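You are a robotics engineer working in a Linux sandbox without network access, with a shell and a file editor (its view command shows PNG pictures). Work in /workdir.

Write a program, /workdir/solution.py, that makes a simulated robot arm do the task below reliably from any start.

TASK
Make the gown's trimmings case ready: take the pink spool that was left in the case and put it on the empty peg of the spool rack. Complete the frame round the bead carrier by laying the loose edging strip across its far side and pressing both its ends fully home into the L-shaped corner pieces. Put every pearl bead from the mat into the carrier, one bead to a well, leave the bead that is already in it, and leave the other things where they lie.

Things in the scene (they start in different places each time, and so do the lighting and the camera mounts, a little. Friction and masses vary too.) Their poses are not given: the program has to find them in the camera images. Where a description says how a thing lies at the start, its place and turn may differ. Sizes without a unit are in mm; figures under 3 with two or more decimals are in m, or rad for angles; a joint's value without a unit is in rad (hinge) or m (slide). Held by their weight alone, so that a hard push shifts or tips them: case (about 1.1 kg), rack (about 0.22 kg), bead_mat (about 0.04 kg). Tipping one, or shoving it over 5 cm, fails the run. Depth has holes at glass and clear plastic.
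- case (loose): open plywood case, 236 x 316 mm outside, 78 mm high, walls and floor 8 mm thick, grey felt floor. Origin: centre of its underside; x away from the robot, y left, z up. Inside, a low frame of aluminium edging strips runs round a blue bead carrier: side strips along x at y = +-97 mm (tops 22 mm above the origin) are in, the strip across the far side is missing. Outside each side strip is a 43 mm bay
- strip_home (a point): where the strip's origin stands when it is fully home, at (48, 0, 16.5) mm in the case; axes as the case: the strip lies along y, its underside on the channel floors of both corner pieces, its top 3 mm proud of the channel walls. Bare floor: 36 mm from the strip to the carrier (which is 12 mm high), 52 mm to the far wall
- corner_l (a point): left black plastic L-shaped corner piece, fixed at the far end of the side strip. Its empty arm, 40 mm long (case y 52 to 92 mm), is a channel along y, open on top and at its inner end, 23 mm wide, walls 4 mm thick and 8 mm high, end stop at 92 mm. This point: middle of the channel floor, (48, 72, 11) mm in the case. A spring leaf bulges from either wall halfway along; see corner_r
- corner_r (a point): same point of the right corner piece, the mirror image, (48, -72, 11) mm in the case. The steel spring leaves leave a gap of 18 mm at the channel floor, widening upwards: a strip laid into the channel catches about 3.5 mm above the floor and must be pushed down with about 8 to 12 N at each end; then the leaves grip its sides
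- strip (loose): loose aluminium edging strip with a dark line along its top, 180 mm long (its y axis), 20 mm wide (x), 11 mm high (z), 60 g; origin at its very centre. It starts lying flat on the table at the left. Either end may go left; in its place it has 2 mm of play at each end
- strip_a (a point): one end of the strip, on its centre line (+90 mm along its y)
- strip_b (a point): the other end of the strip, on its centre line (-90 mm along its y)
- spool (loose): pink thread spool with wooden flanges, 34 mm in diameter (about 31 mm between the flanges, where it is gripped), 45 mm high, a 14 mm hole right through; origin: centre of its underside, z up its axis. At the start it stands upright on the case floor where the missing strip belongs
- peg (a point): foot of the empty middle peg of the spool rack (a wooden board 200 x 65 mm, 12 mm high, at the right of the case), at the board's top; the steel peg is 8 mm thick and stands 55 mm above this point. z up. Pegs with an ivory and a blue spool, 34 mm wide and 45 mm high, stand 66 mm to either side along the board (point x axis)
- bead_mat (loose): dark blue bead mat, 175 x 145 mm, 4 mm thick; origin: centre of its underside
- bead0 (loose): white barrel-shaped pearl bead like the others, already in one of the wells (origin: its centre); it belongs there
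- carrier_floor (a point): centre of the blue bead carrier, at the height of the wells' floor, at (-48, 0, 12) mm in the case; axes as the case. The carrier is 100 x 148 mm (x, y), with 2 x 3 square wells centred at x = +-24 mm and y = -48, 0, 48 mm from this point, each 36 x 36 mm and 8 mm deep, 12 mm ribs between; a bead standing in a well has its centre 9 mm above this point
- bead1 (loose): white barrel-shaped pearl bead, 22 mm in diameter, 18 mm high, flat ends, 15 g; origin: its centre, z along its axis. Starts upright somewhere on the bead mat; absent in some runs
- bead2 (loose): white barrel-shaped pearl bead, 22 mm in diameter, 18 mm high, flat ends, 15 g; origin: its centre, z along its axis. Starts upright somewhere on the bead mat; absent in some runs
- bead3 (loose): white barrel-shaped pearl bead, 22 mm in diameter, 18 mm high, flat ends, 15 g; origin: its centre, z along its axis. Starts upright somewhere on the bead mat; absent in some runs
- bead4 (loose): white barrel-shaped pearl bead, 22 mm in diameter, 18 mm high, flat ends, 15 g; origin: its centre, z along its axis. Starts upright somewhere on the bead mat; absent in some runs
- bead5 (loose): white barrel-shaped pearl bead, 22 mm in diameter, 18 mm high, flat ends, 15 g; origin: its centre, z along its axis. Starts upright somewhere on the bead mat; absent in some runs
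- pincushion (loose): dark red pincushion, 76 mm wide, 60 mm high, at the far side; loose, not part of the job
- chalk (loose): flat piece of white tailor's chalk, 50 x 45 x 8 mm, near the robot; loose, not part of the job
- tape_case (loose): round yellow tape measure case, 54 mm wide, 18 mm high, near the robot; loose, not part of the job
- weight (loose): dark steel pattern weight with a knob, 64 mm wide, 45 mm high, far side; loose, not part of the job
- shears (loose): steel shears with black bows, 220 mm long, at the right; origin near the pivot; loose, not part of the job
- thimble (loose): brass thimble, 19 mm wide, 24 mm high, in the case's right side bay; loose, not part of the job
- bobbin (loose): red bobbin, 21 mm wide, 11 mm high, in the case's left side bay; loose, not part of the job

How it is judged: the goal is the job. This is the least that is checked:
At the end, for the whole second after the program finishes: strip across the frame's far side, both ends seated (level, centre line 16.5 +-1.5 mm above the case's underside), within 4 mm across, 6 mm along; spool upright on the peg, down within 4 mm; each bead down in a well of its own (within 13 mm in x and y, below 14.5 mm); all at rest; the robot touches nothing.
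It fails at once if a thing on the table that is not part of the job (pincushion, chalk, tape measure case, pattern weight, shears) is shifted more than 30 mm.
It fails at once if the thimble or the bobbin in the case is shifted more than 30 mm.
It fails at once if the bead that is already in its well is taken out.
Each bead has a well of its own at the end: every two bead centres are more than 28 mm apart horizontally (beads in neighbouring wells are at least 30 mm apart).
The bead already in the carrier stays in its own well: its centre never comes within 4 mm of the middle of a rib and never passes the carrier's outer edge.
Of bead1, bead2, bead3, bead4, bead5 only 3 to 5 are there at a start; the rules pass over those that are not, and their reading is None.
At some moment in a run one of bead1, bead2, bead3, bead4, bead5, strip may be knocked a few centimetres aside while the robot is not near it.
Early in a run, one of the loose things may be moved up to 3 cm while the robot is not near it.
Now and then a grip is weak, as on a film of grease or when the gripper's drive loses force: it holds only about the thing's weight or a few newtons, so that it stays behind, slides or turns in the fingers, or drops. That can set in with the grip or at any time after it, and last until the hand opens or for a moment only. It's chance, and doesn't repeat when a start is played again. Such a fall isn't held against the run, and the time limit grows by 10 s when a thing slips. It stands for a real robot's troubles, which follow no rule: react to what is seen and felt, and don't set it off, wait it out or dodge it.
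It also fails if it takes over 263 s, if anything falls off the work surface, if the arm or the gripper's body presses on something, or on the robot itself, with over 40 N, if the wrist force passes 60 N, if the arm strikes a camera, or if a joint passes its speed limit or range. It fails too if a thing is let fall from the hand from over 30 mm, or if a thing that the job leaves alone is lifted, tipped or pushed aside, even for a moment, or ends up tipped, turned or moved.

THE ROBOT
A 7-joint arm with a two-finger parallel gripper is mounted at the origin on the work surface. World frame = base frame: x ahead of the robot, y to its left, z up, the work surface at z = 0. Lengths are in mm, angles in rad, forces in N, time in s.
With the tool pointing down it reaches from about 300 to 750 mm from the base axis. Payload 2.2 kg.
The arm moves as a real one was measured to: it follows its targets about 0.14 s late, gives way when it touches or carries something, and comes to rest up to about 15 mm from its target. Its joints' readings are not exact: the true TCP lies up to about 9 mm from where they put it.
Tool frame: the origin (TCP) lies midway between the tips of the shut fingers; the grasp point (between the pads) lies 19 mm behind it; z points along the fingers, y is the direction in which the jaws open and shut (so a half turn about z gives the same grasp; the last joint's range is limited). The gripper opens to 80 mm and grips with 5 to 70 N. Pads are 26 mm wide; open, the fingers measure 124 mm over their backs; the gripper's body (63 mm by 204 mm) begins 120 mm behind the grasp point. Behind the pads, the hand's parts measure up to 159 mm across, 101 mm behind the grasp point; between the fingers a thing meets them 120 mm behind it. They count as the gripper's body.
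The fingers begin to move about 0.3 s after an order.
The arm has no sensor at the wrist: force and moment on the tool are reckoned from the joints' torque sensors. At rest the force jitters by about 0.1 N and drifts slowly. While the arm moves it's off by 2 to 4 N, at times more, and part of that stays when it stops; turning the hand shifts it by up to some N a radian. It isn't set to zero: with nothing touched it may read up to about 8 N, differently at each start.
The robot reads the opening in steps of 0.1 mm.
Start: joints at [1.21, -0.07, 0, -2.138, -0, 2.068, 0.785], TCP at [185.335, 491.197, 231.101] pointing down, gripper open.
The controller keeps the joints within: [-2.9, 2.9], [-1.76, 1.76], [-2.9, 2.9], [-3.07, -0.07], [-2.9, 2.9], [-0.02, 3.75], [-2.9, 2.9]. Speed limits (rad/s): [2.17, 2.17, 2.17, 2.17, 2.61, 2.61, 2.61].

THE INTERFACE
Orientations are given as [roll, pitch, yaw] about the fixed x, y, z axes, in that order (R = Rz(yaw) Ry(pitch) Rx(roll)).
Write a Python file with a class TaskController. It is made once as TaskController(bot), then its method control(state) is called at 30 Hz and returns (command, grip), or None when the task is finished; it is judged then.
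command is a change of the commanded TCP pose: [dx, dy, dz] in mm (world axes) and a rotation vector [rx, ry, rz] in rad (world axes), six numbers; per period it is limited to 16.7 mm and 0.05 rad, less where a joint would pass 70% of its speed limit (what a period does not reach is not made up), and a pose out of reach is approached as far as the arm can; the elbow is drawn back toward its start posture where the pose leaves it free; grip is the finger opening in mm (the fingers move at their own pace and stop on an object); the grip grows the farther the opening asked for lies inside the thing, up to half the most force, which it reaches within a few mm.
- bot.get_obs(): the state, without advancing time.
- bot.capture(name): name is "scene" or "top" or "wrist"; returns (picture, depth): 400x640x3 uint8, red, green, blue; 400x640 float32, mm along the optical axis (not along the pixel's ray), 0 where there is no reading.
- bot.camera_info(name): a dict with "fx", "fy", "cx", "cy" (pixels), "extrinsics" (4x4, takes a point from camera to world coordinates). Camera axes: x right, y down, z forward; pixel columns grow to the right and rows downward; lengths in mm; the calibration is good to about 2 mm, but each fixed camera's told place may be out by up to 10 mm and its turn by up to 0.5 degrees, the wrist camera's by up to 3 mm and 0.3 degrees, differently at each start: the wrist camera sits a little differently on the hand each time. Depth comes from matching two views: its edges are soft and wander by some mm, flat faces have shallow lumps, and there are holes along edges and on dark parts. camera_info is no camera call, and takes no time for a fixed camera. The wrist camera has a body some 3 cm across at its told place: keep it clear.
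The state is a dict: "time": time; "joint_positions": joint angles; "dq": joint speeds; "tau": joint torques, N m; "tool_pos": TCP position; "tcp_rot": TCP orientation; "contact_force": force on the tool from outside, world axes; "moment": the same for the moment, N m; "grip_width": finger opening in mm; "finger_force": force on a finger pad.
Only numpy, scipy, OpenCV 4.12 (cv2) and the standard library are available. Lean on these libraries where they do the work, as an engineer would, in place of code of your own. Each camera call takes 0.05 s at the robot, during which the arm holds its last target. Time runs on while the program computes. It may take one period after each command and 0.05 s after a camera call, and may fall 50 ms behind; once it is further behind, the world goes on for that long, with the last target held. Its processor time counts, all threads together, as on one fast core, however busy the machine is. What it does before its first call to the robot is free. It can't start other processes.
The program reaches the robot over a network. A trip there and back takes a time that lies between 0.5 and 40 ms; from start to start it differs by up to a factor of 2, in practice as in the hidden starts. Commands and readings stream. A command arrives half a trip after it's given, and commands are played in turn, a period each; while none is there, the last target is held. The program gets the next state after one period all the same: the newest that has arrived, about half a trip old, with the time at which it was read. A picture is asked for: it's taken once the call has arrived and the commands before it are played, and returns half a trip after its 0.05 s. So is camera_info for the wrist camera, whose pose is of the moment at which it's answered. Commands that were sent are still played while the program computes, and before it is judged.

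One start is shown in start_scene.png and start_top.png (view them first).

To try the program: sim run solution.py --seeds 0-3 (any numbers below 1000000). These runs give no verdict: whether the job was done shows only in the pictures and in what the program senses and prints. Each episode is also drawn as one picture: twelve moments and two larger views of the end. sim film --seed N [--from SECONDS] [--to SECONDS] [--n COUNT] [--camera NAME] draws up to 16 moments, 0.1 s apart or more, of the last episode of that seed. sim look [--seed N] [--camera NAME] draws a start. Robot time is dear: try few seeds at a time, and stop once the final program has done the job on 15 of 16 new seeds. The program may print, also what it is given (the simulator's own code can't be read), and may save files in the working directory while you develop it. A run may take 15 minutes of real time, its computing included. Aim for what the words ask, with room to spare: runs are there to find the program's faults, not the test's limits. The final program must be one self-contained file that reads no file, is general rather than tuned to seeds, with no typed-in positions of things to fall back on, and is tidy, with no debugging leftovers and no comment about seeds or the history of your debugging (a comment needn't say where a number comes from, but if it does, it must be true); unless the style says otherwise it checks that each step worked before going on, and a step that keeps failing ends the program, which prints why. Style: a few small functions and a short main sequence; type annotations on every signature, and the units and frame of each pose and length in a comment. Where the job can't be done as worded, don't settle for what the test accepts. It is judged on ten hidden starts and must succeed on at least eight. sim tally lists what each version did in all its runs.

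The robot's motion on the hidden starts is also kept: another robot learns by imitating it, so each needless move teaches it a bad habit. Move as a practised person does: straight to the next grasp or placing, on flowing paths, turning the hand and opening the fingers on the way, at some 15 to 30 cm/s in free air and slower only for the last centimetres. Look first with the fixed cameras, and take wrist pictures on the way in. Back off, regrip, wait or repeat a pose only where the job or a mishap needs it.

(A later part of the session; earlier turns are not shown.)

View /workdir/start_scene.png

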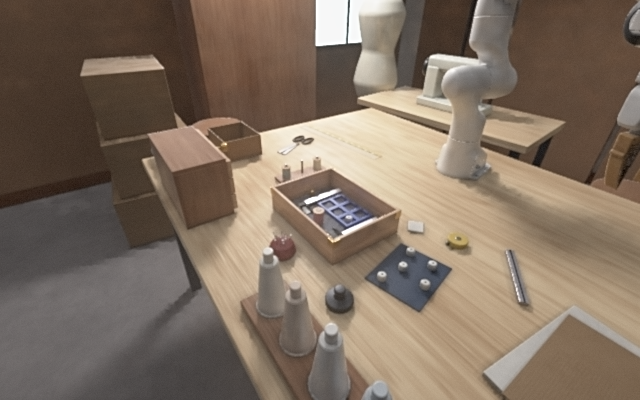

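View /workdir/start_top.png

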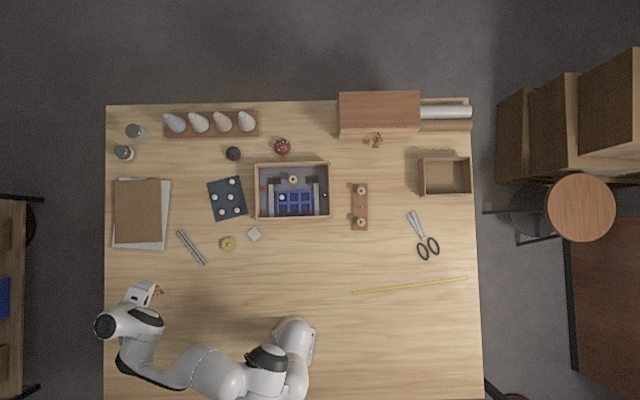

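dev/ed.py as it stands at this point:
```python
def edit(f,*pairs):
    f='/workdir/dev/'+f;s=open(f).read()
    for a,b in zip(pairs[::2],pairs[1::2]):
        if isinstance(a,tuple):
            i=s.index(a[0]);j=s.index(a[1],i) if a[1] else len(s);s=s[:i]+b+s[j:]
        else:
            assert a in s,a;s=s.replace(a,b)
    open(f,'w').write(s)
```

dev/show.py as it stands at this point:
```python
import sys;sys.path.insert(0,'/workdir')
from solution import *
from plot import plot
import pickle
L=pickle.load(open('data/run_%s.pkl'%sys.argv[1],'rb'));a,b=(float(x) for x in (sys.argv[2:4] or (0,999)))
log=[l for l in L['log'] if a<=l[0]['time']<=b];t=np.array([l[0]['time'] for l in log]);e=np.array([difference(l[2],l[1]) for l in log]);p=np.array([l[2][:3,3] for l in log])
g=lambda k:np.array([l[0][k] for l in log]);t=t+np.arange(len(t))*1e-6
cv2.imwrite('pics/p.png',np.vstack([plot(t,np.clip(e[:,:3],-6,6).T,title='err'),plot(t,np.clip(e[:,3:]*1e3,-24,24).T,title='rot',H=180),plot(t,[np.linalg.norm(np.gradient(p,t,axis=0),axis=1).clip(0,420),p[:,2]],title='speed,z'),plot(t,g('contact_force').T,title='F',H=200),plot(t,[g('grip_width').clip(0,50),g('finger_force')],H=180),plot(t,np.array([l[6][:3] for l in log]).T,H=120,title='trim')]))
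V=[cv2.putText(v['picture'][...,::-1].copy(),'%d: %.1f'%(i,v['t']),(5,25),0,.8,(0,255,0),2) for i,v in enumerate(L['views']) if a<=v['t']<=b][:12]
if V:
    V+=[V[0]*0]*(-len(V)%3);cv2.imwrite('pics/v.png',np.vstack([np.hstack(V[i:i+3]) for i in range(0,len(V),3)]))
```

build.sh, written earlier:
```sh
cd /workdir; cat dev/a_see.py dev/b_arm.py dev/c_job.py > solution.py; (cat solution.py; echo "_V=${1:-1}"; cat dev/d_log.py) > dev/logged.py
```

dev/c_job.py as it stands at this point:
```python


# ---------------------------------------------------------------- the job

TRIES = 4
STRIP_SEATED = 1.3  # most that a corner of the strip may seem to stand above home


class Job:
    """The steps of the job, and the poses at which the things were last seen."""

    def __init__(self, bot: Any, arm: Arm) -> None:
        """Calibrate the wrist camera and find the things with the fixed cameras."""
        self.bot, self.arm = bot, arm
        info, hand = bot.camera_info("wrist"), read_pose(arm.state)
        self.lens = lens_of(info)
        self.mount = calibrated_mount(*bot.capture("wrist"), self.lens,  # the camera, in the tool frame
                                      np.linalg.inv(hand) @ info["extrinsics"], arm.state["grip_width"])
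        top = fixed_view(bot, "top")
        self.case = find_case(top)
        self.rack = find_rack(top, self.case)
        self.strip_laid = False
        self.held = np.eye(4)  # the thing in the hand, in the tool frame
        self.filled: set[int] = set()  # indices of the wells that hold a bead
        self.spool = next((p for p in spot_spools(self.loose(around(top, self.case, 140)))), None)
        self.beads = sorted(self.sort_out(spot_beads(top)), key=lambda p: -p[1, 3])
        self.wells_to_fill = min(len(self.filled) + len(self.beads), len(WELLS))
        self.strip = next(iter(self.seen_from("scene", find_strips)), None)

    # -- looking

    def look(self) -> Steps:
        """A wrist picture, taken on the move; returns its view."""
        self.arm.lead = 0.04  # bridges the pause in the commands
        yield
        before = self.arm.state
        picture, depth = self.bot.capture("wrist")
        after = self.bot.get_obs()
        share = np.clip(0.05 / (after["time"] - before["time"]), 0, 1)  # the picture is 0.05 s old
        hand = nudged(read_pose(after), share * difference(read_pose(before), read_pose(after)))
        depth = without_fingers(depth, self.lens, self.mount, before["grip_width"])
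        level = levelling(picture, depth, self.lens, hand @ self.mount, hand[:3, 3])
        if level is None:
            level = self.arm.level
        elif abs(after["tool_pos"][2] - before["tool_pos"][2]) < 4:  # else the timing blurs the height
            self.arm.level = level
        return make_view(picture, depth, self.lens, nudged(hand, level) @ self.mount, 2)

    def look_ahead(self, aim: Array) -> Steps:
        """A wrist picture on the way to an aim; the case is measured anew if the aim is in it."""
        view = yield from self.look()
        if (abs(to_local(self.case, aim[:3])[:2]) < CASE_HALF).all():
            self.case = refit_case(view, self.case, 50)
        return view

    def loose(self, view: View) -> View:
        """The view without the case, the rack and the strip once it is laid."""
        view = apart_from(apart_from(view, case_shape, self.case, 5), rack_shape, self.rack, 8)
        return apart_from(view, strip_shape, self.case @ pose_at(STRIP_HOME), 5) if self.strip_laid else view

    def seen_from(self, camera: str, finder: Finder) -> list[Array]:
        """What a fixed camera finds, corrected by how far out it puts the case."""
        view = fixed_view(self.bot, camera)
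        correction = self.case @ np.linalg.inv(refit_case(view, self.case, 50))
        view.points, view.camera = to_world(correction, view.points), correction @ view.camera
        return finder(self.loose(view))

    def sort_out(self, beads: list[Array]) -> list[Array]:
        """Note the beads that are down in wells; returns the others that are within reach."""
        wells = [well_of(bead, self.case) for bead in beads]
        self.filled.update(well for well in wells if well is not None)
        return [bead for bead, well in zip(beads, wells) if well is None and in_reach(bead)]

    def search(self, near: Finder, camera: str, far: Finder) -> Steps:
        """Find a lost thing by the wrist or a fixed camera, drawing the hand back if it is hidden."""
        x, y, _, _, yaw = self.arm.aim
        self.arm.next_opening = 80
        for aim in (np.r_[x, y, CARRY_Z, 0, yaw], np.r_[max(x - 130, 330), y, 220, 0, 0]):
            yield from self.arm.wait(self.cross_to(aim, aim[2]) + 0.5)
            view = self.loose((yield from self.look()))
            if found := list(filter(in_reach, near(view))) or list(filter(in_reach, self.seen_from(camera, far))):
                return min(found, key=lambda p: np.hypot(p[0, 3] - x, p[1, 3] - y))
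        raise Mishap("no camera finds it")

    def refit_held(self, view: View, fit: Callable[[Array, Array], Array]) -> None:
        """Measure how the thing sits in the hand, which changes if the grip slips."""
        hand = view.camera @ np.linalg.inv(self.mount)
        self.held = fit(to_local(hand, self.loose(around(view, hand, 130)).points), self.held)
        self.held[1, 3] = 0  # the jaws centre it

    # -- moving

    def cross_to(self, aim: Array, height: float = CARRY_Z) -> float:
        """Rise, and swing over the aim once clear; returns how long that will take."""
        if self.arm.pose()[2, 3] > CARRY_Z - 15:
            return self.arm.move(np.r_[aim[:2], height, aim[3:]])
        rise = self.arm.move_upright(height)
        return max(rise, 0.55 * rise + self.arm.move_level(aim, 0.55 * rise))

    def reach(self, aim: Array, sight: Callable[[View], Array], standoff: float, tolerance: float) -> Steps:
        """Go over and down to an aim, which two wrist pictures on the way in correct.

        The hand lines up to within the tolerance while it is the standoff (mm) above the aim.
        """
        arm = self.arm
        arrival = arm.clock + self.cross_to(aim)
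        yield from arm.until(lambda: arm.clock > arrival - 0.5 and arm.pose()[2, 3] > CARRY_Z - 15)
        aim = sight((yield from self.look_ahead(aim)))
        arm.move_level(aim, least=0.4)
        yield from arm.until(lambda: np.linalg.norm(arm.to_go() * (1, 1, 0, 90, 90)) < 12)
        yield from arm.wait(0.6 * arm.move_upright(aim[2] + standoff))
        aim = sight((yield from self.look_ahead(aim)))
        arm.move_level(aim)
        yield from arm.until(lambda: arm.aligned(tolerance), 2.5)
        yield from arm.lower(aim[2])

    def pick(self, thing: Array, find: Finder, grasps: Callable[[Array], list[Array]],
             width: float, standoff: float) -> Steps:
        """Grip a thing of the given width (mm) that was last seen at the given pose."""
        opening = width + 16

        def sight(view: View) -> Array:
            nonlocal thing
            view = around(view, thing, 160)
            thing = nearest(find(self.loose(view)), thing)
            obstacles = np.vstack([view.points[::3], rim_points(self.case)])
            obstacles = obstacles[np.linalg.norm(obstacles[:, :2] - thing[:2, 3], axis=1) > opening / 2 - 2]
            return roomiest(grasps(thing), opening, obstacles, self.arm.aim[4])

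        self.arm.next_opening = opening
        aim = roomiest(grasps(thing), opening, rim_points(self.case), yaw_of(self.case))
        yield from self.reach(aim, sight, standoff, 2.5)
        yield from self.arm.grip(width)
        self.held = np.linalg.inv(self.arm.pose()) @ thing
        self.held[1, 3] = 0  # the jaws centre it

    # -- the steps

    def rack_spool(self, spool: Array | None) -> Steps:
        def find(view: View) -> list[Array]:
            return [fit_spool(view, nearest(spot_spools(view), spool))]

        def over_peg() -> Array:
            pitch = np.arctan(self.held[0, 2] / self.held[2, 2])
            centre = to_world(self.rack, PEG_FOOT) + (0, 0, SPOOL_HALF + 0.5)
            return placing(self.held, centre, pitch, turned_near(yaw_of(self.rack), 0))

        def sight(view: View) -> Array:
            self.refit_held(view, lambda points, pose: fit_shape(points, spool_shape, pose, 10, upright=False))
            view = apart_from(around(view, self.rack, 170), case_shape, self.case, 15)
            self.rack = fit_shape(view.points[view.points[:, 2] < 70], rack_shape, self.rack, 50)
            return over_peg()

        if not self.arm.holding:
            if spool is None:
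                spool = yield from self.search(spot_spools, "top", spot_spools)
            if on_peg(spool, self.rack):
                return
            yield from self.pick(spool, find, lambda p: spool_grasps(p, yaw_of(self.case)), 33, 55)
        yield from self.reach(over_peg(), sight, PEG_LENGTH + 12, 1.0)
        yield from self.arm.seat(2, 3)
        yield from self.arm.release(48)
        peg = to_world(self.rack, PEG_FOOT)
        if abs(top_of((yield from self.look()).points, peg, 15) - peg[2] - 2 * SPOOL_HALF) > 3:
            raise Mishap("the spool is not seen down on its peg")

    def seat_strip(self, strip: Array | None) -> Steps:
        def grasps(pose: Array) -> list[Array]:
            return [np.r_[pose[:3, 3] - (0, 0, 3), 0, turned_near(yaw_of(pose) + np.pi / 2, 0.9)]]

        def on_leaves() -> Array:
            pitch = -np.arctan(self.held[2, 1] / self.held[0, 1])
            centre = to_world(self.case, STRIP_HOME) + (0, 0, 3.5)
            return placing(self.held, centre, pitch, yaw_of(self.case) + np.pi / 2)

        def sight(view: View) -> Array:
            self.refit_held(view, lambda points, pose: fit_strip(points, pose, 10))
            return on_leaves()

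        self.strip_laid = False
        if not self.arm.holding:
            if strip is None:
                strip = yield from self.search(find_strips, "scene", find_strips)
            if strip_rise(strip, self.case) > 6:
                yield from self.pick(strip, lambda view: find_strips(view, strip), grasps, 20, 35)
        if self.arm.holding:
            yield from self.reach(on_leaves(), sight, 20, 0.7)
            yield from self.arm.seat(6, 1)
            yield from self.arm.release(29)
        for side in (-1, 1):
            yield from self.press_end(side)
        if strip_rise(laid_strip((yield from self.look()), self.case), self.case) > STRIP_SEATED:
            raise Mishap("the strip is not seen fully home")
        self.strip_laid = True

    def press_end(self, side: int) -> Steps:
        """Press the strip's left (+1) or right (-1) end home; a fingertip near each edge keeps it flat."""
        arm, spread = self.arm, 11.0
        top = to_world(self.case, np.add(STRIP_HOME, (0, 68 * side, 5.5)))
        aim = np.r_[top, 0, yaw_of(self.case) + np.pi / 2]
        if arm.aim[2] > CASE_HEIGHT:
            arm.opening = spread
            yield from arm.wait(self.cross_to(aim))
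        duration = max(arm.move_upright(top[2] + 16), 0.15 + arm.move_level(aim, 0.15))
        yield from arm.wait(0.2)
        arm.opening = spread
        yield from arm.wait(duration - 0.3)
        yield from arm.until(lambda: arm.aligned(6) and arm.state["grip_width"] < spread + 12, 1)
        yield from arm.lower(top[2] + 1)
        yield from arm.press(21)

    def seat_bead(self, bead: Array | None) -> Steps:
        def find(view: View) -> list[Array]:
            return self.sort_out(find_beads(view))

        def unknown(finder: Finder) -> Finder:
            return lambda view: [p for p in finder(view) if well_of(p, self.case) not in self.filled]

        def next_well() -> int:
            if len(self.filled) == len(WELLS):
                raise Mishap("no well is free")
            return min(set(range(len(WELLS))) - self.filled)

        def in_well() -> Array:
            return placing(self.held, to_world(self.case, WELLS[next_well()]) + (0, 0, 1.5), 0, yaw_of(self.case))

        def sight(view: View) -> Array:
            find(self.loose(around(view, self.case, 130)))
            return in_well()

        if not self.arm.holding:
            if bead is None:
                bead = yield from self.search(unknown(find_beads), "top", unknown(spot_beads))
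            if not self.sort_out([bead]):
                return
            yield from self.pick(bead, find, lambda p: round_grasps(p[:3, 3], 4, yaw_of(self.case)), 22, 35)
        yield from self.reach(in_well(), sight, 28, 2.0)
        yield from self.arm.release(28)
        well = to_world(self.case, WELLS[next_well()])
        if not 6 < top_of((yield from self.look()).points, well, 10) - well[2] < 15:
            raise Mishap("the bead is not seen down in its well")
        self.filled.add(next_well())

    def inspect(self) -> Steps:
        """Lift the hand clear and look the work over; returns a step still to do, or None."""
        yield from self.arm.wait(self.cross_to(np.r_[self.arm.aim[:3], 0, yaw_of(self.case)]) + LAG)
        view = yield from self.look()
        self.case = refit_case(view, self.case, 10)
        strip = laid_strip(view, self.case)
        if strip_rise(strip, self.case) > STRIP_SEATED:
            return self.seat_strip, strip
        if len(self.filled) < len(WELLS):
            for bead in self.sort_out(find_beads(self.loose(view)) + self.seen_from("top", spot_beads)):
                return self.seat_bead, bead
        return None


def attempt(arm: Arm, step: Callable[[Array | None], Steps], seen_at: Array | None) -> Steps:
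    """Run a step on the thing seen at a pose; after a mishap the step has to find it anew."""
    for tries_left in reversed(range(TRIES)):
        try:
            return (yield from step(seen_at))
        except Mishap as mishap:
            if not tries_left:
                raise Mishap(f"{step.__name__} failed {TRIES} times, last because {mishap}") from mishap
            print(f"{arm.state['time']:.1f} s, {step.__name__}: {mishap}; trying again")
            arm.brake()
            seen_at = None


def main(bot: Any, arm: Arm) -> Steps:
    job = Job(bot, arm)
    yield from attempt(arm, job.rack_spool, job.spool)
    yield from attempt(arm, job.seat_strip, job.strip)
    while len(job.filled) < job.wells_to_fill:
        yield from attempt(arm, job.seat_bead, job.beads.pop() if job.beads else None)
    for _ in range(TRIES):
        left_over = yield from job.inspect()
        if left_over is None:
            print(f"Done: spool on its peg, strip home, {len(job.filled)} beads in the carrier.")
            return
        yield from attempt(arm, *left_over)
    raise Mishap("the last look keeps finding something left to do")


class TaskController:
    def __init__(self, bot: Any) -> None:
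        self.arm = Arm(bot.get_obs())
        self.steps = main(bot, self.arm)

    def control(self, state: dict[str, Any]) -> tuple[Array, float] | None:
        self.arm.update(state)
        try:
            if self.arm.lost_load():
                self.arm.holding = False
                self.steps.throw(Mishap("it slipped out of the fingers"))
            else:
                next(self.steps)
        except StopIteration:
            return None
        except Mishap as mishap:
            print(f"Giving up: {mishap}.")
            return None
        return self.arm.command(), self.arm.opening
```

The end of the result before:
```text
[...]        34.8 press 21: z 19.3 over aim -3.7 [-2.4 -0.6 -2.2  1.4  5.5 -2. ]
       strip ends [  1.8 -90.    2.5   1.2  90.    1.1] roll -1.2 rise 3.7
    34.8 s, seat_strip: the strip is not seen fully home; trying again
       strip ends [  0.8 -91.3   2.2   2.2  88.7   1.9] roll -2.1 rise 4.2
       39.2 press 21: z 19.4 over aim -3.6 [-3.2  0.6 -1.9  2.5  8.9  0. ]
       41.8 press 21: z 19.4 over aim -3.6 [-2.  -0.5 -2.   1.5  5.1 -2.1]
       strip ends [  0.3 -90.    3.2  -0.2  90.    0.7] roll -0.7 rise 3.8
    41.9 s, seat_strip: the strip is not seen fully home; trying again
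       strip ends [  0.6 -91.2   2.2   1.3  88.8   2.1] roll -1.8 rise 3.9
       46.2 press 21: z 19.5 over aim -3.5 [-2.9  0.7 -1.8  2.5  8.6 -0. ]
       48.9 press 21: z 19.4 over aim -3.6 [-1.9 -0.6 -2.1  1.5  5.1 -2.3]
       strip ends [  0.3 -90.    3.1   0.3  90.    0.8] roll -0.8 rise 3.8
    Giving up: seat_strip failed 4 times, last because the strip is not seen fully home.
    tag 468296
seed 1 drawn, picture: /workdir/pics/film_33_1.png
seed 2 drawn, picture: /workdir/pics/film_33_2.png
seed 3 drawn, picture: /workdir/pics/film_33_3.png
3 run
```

```bash
cd /workdir/dev; python3 - <<'E'
from ed import edit
edit('c_job.py',
('        self.strip_laid = False\n        if not self.arm.holding','    def seat_bead'),'''        self.strip_laid = in_channels = False
        if not self.arm.holding:
            if strip is None:
                strip = yield from self.search(find_strips, "scene", find_strips)
            in_channels = strip_rise(strip, self.case) < 6
            yield from self.pick(strip, lambda view: find_strips(view, strip), grasps, 20, 35)
        if not in_channels:
            yield from self.reach(on_leaves(), sight, 20, 0.7)
            yield from self.arm.seat(6, 1.5)
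        self.arm.move_upright(on_leaves()[2] - 4.5)
        yield from self.arm.press(30)  # half of it goes to each end, while the jaws keep the strip from rolling
        yield from self.arm.release(40)
        if strip_rise(laid_strip((yield from self.look()), self.case), self.case) > STRIP_SEATED:
            raise Mishap("the strip is not seen fully home")
        self.strip_laid = True

''')
E
cd ..; sh dev/build.sh; python3 dev/show.py 440796 60 72; cp pics/p.png pics/p2.png;  sim run dev/logged.py --seeds 3-5 | grep -v '  down\|seat_bead \['; python3 dev/show.py 468296 0 32
```

View /workdir/pics/p.png

View /workdir/pics/v.png

```text
seed 3: ran (56.86 s, 1.0 s of it while the program computed)
  peaks (forces smoothed over 0.04 s; joint_speed as a share of its limit): {'wrist_N': 31.62, 'joint_speed': 0.52}
  printed:
    4.5 0 pick [ 582.  -164.1   11.9    0.    32. ] held [0. 0. 0.] lev [-1.3  4.9  3.9] 18ms
    5.0 1 pick [ 581.9 -164.5   11.9    0.    30.3] held [0. 0. 0.] lev [-1.3  4.9  3.9] 16ms
    8.3 2 rack_spool [ 446.6 -434.1   15.7    0.4  -67. ] held [  0.1   0.  -19.3] lev [-1.6  7.2  1.4] 23ms
    8.8 3 rack_spool [ 446.8 -433.2   15.7   -7.9  -58.1] held [  0.1   0.  -19.3] lev [-1.6  7.2  1.4] 16ms
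    14.8 5 pick [524.2 306.    2.8   0.  -80.2] held [  0.1   0.  -19.3] lev [-1.3  0.3  8.8] 69ms
    15.5 6 pick [521.4 306.7   2.7   0.  -69.6] held [  0.1   0.  -19.3] lev [-1.3  0.3  8.8] 56ms
    19.7 7 seat_strip [ 561.6 -159.6   16.1   -2.1 1598.5] held [-0.2  0.  -3.9] lev [-1.2  7.3  4.3] 12ms
    20.4 8 seat_strip [ 561.5 -161.8   16.2   -1.9 1600.5] held [-0.6  0.  -3.8] lev [-1.2  7.3  4.3] 13ms
       23.2 press 30: z 12.0 over aim 0.3 [ 0.3 -0.3  1.   0.5 -0.8  1. ]
       strip ends [  1.5 -89.9  -0.1  -0.4  90.1  -0.2] roll -0.0 rise -0.1
    25.9 10 pick [621.3 116.2   9.4   0.   29.7] held [-0.6  0.  -3.8] lev [-1.6  4.5  6.3] 16ms
    26.5 11 pick [622.3 115.6   9.2   0.   29.7] held [-0.6  0.  -3.8] lev [-1.6  4.5  6.3] 12ms
    33.5 15 pick [519.7 131.3   9.    0.   31.5] held [-0.3  0.  -4.2] lev [-1.   3.4  6.7] 16ms
    34.2 16 pick [520.3 131.2   9.    0.   31.5] held [-0.3  0.  -4.2] lev [-1.   3.4  6.7] 12ms
    40.9 20 pick [577.2 149.1   9.4   0.   31. ] held [-0.2  0.  -4.5] lev [-1.2  3.1  6.9] 10ms
    41.6 21 pick [577.6 148.7   9.3   0.   31. ] held [-0.2  0.  -4.5] lev [-1.2  3.1  6.9] 12ms
    48.2 25 pick [637.  176.    9.4   0.   30.7] held [-0.6  0.  -4.2] lev [-1.5  3.   7.4] 4ms
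    48.9 26 pick [637.5 175.1   9.3   0.   30.7] held [-0.6  0.  -4.2] lev [-1.5  3.   7.4] 8ms
       strip ends [ -0.7 -90.3  -0.2   0.4  89.7  -0.2] roll 0.0 rise -0.1
    Done: spool on its peg, strip home, 5 beads in the carrier.
    tag 468296
seed 4: ran (58.98 s, 1.59 s of it while the program computed)
  peaks (forces smoothed over 0.04 s; joint_speed as a share of its limit): {'wrist_N': 31.84, 'joint_speed': 0.51}
  printed:
    4.5 0 pick [ 661.4 -103.    11.6    0.    93.6] held [0. 0. 0.] lev [-3.3  5.7  5.1] 16ms
    5.2 1 pick [ 661.4 -102.2   11.6    0.    92.7] held [0. 0. 0.] lev [-3.3  5.7  5.1] 16ms
    8.4 2 rack_spool [ 537.  -390.4   15.8   -2.3  -64.8] held [  0.5   0.  -19.2] lev [-3.3  8.7  2.3] 20ms
    8.9 3 rack_spool [ 536.7 -390.4   15.8   -1.4  -49.6] held [  0.5   0.  -19.2] lev [-3.3  8.7  2.3] 24ms
    15.2 5 pick [ 470.3  402.8    2.7    0.  2052.6] held [  0.5   0.  -19.2] lev [-2.9  2.4 11. ] 57ms
    15.9 6 pick [ 470.7  401.2    2.6    0.  2039. ] held [  0.5   0.  -19.2] lev [-2.9  2.4 11. ] 64ms
    20.1 7 seat_strip [ 663.7 -113.7   16.     6.1 1401.8] held [ 2.9  0.  -4. ] lev [-3.4  8.8  6.7] 12ms
    20.8 8 seat_strip [ 662.9 -111.8   16.     5.9 1403.5] held [ 2.3  0.  -4. ] lev [-3.4  8.8  6.7] 16ms
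       23.6 press 30: z 11.1 over aim -0.4 [ 0.3  0.1  0.5  1.1 -0.8 -0.1]
       strip ends [ -0.9 -89.8  -0.2   1.5  90.1  -0.2] roll -0.1 rise -0.1
    26.3 10 pick [ 636.3  140.8    9.     0.  -167.3] held [ 2.3  0.  -4. ] lev [-3.4  5.   7.3] 16ms
    26.9 11 pick [ 637.2  140.8    9.2    0.  -167.3] held [ 2.3  0.  -4. ] lev [-3.4  5.   7.3] 22ms
    33.7 15 pick [ 628.4  192.7    9.2    0.  -166.5] held [-0.3  0.  -4. ] lev [-3.2  3.8  7.8] 17ms
    34.4 16 pick [ 629.4  192.6    9.3    0.  -166.5] held [-0.3  0.  -4. ] lev [-3.2  3.8  7.8] 12ms
    40.8 20 pick [ 681.5  199.1    9.2    0.  -167. ] held [-0.3  0.  -4.6] lev [-3.3  4.1  7.8] 8ms
    41.5 21 pick [ 681.4  196.4    9.2    0.  -167. ] held [-0.3  0.  -4.6] lev [-3.3  4.1  7.8] 9ms
       strip ends [  0.3 -90.2  -0.3  -0.2  89.8  -0.4] roll -0.1 rise -0.1
    48.3 s, seat_bead: it is no longer where it was seen; trying again
    51.1 s, seat_bead: no camera finds it; trying again
    54.3 s, seat_bead: no camera finds it; trying again
    Giving up: seat_bead failed 4 times, last because no camera finds it.
    tag 442672
seed 5: ran (52.88 s, 1.15 s of it while the program computed)
  peaks (forces smoothed over 0.04 s; joint_speed as a share of its limit): {'wrist_N': 29.55, 'joint_speed': 0.53}
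  printed:
    4.6 0 pick [ 651.9 -158.9   11.8    0.   -91.5] held [0. 0. 0.] lev [-2.5  7.8  6.1] 20ms
    5.2 1 pick [ 651.6 -158.2   11.9    0.   -91.1] held [0. 0. 0.] lev [-2.5  7.8  6.1] 19ms
    8.6 2 rack_spool [ 475.9 -466.8   15.9   -6.2  -83.4] held [  0.7   0.  -19.1] lev [-2.7 10.7  2.5] 20ms
    9.1 3 rack_spool [ 477.  -464.5   15.9   -6.1  -77.5] held [  0.7   0.  -19.1] lev [-2.7 10.7  2.5] 22ms
    15.9 s, seat_strip: it is no longer where it was seen; trying again
    17.0 7 pick [ 468.8  397.4    2.6    0.  -262.3] held [  0.7   0.  -19.1] lev [-2.3 -0.4 10.6] 70ms
    17.5 8 pick [ 467.9  397.2    2.6    0.  -268.3] held [  0.7   0.  -19.1] lev [-2.3 -0.4 10.6] 71ms
    21.9 9 seat_strip [ 631.7 -161.6   16.1   -3.6 1485.6] held [-0.3  0.  -3.9] lev [-2.4  8.1  7.6] 17ms
    22.6 10 seat_strip [ 630.6 -160.6   16.2   -3.5 1479.3] held [-0.   0.  -3.8] lev [-2.4  8.1  7.6] 12ms
       25.3 press 30: z 11.7 over aim 0.1 [ 0.4  0.4  0.8  0.5 -0.8  1.1]
       strip ends [ -1.6 -90.2  -0.1   1.   89.8  -0.1] roll 0.0 rise -0.1
    28.0 12 pick [439.3 188.5   9.3   0.  -91.5] held [-0.   0.  -3.8] lev [-1.8  5.1  9.2] 16ms
    28.7 13 pick [440.3 186.9   9.4   0.  -91.5] held [-0.   0.  -3.8] lev [-1.8  5.1  9.2] 13ms
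    36.2 17 pick [534.  206.9   9.4   0.  -89.4] held [ 0.3  0.  -4.5] lev [-1.9  4.6  9.1] 7ms
    36.9 18 pick [534.6 205.5   9.2   0.  -89.4] held [ 0.3  0.  -4.5] lev [-1.9  4.6  9.1] 7ms
    44.3 22 pick [441.2 261.4   9.2   0.  -88.9] held [-0.6  0.  -4.1] lev [-1.7  3.2  9.1] 8ms
    45.0 23 pick [441.7 259.6   9.3   0.  -88.9] held [-0.6  0.  -4.1] lev [-1.7  3.2  9.1] 8ms
       strip ends [ -0.5 -90.2  -0.2  -0.1  89.8  -0.3] roll 0.0 rise -0.2
    Done: spool on its peg, strip home, 4 beads in the carrier.
    tag 452826
seed 3 drawn, picture: /workdir/pics/film_36_3.png
seed 4 drawn, picture: /workdir/pics/film_36_4.png
seed 5 drawn, picture: /workdir/pics/film_36_5.png
3 run
```

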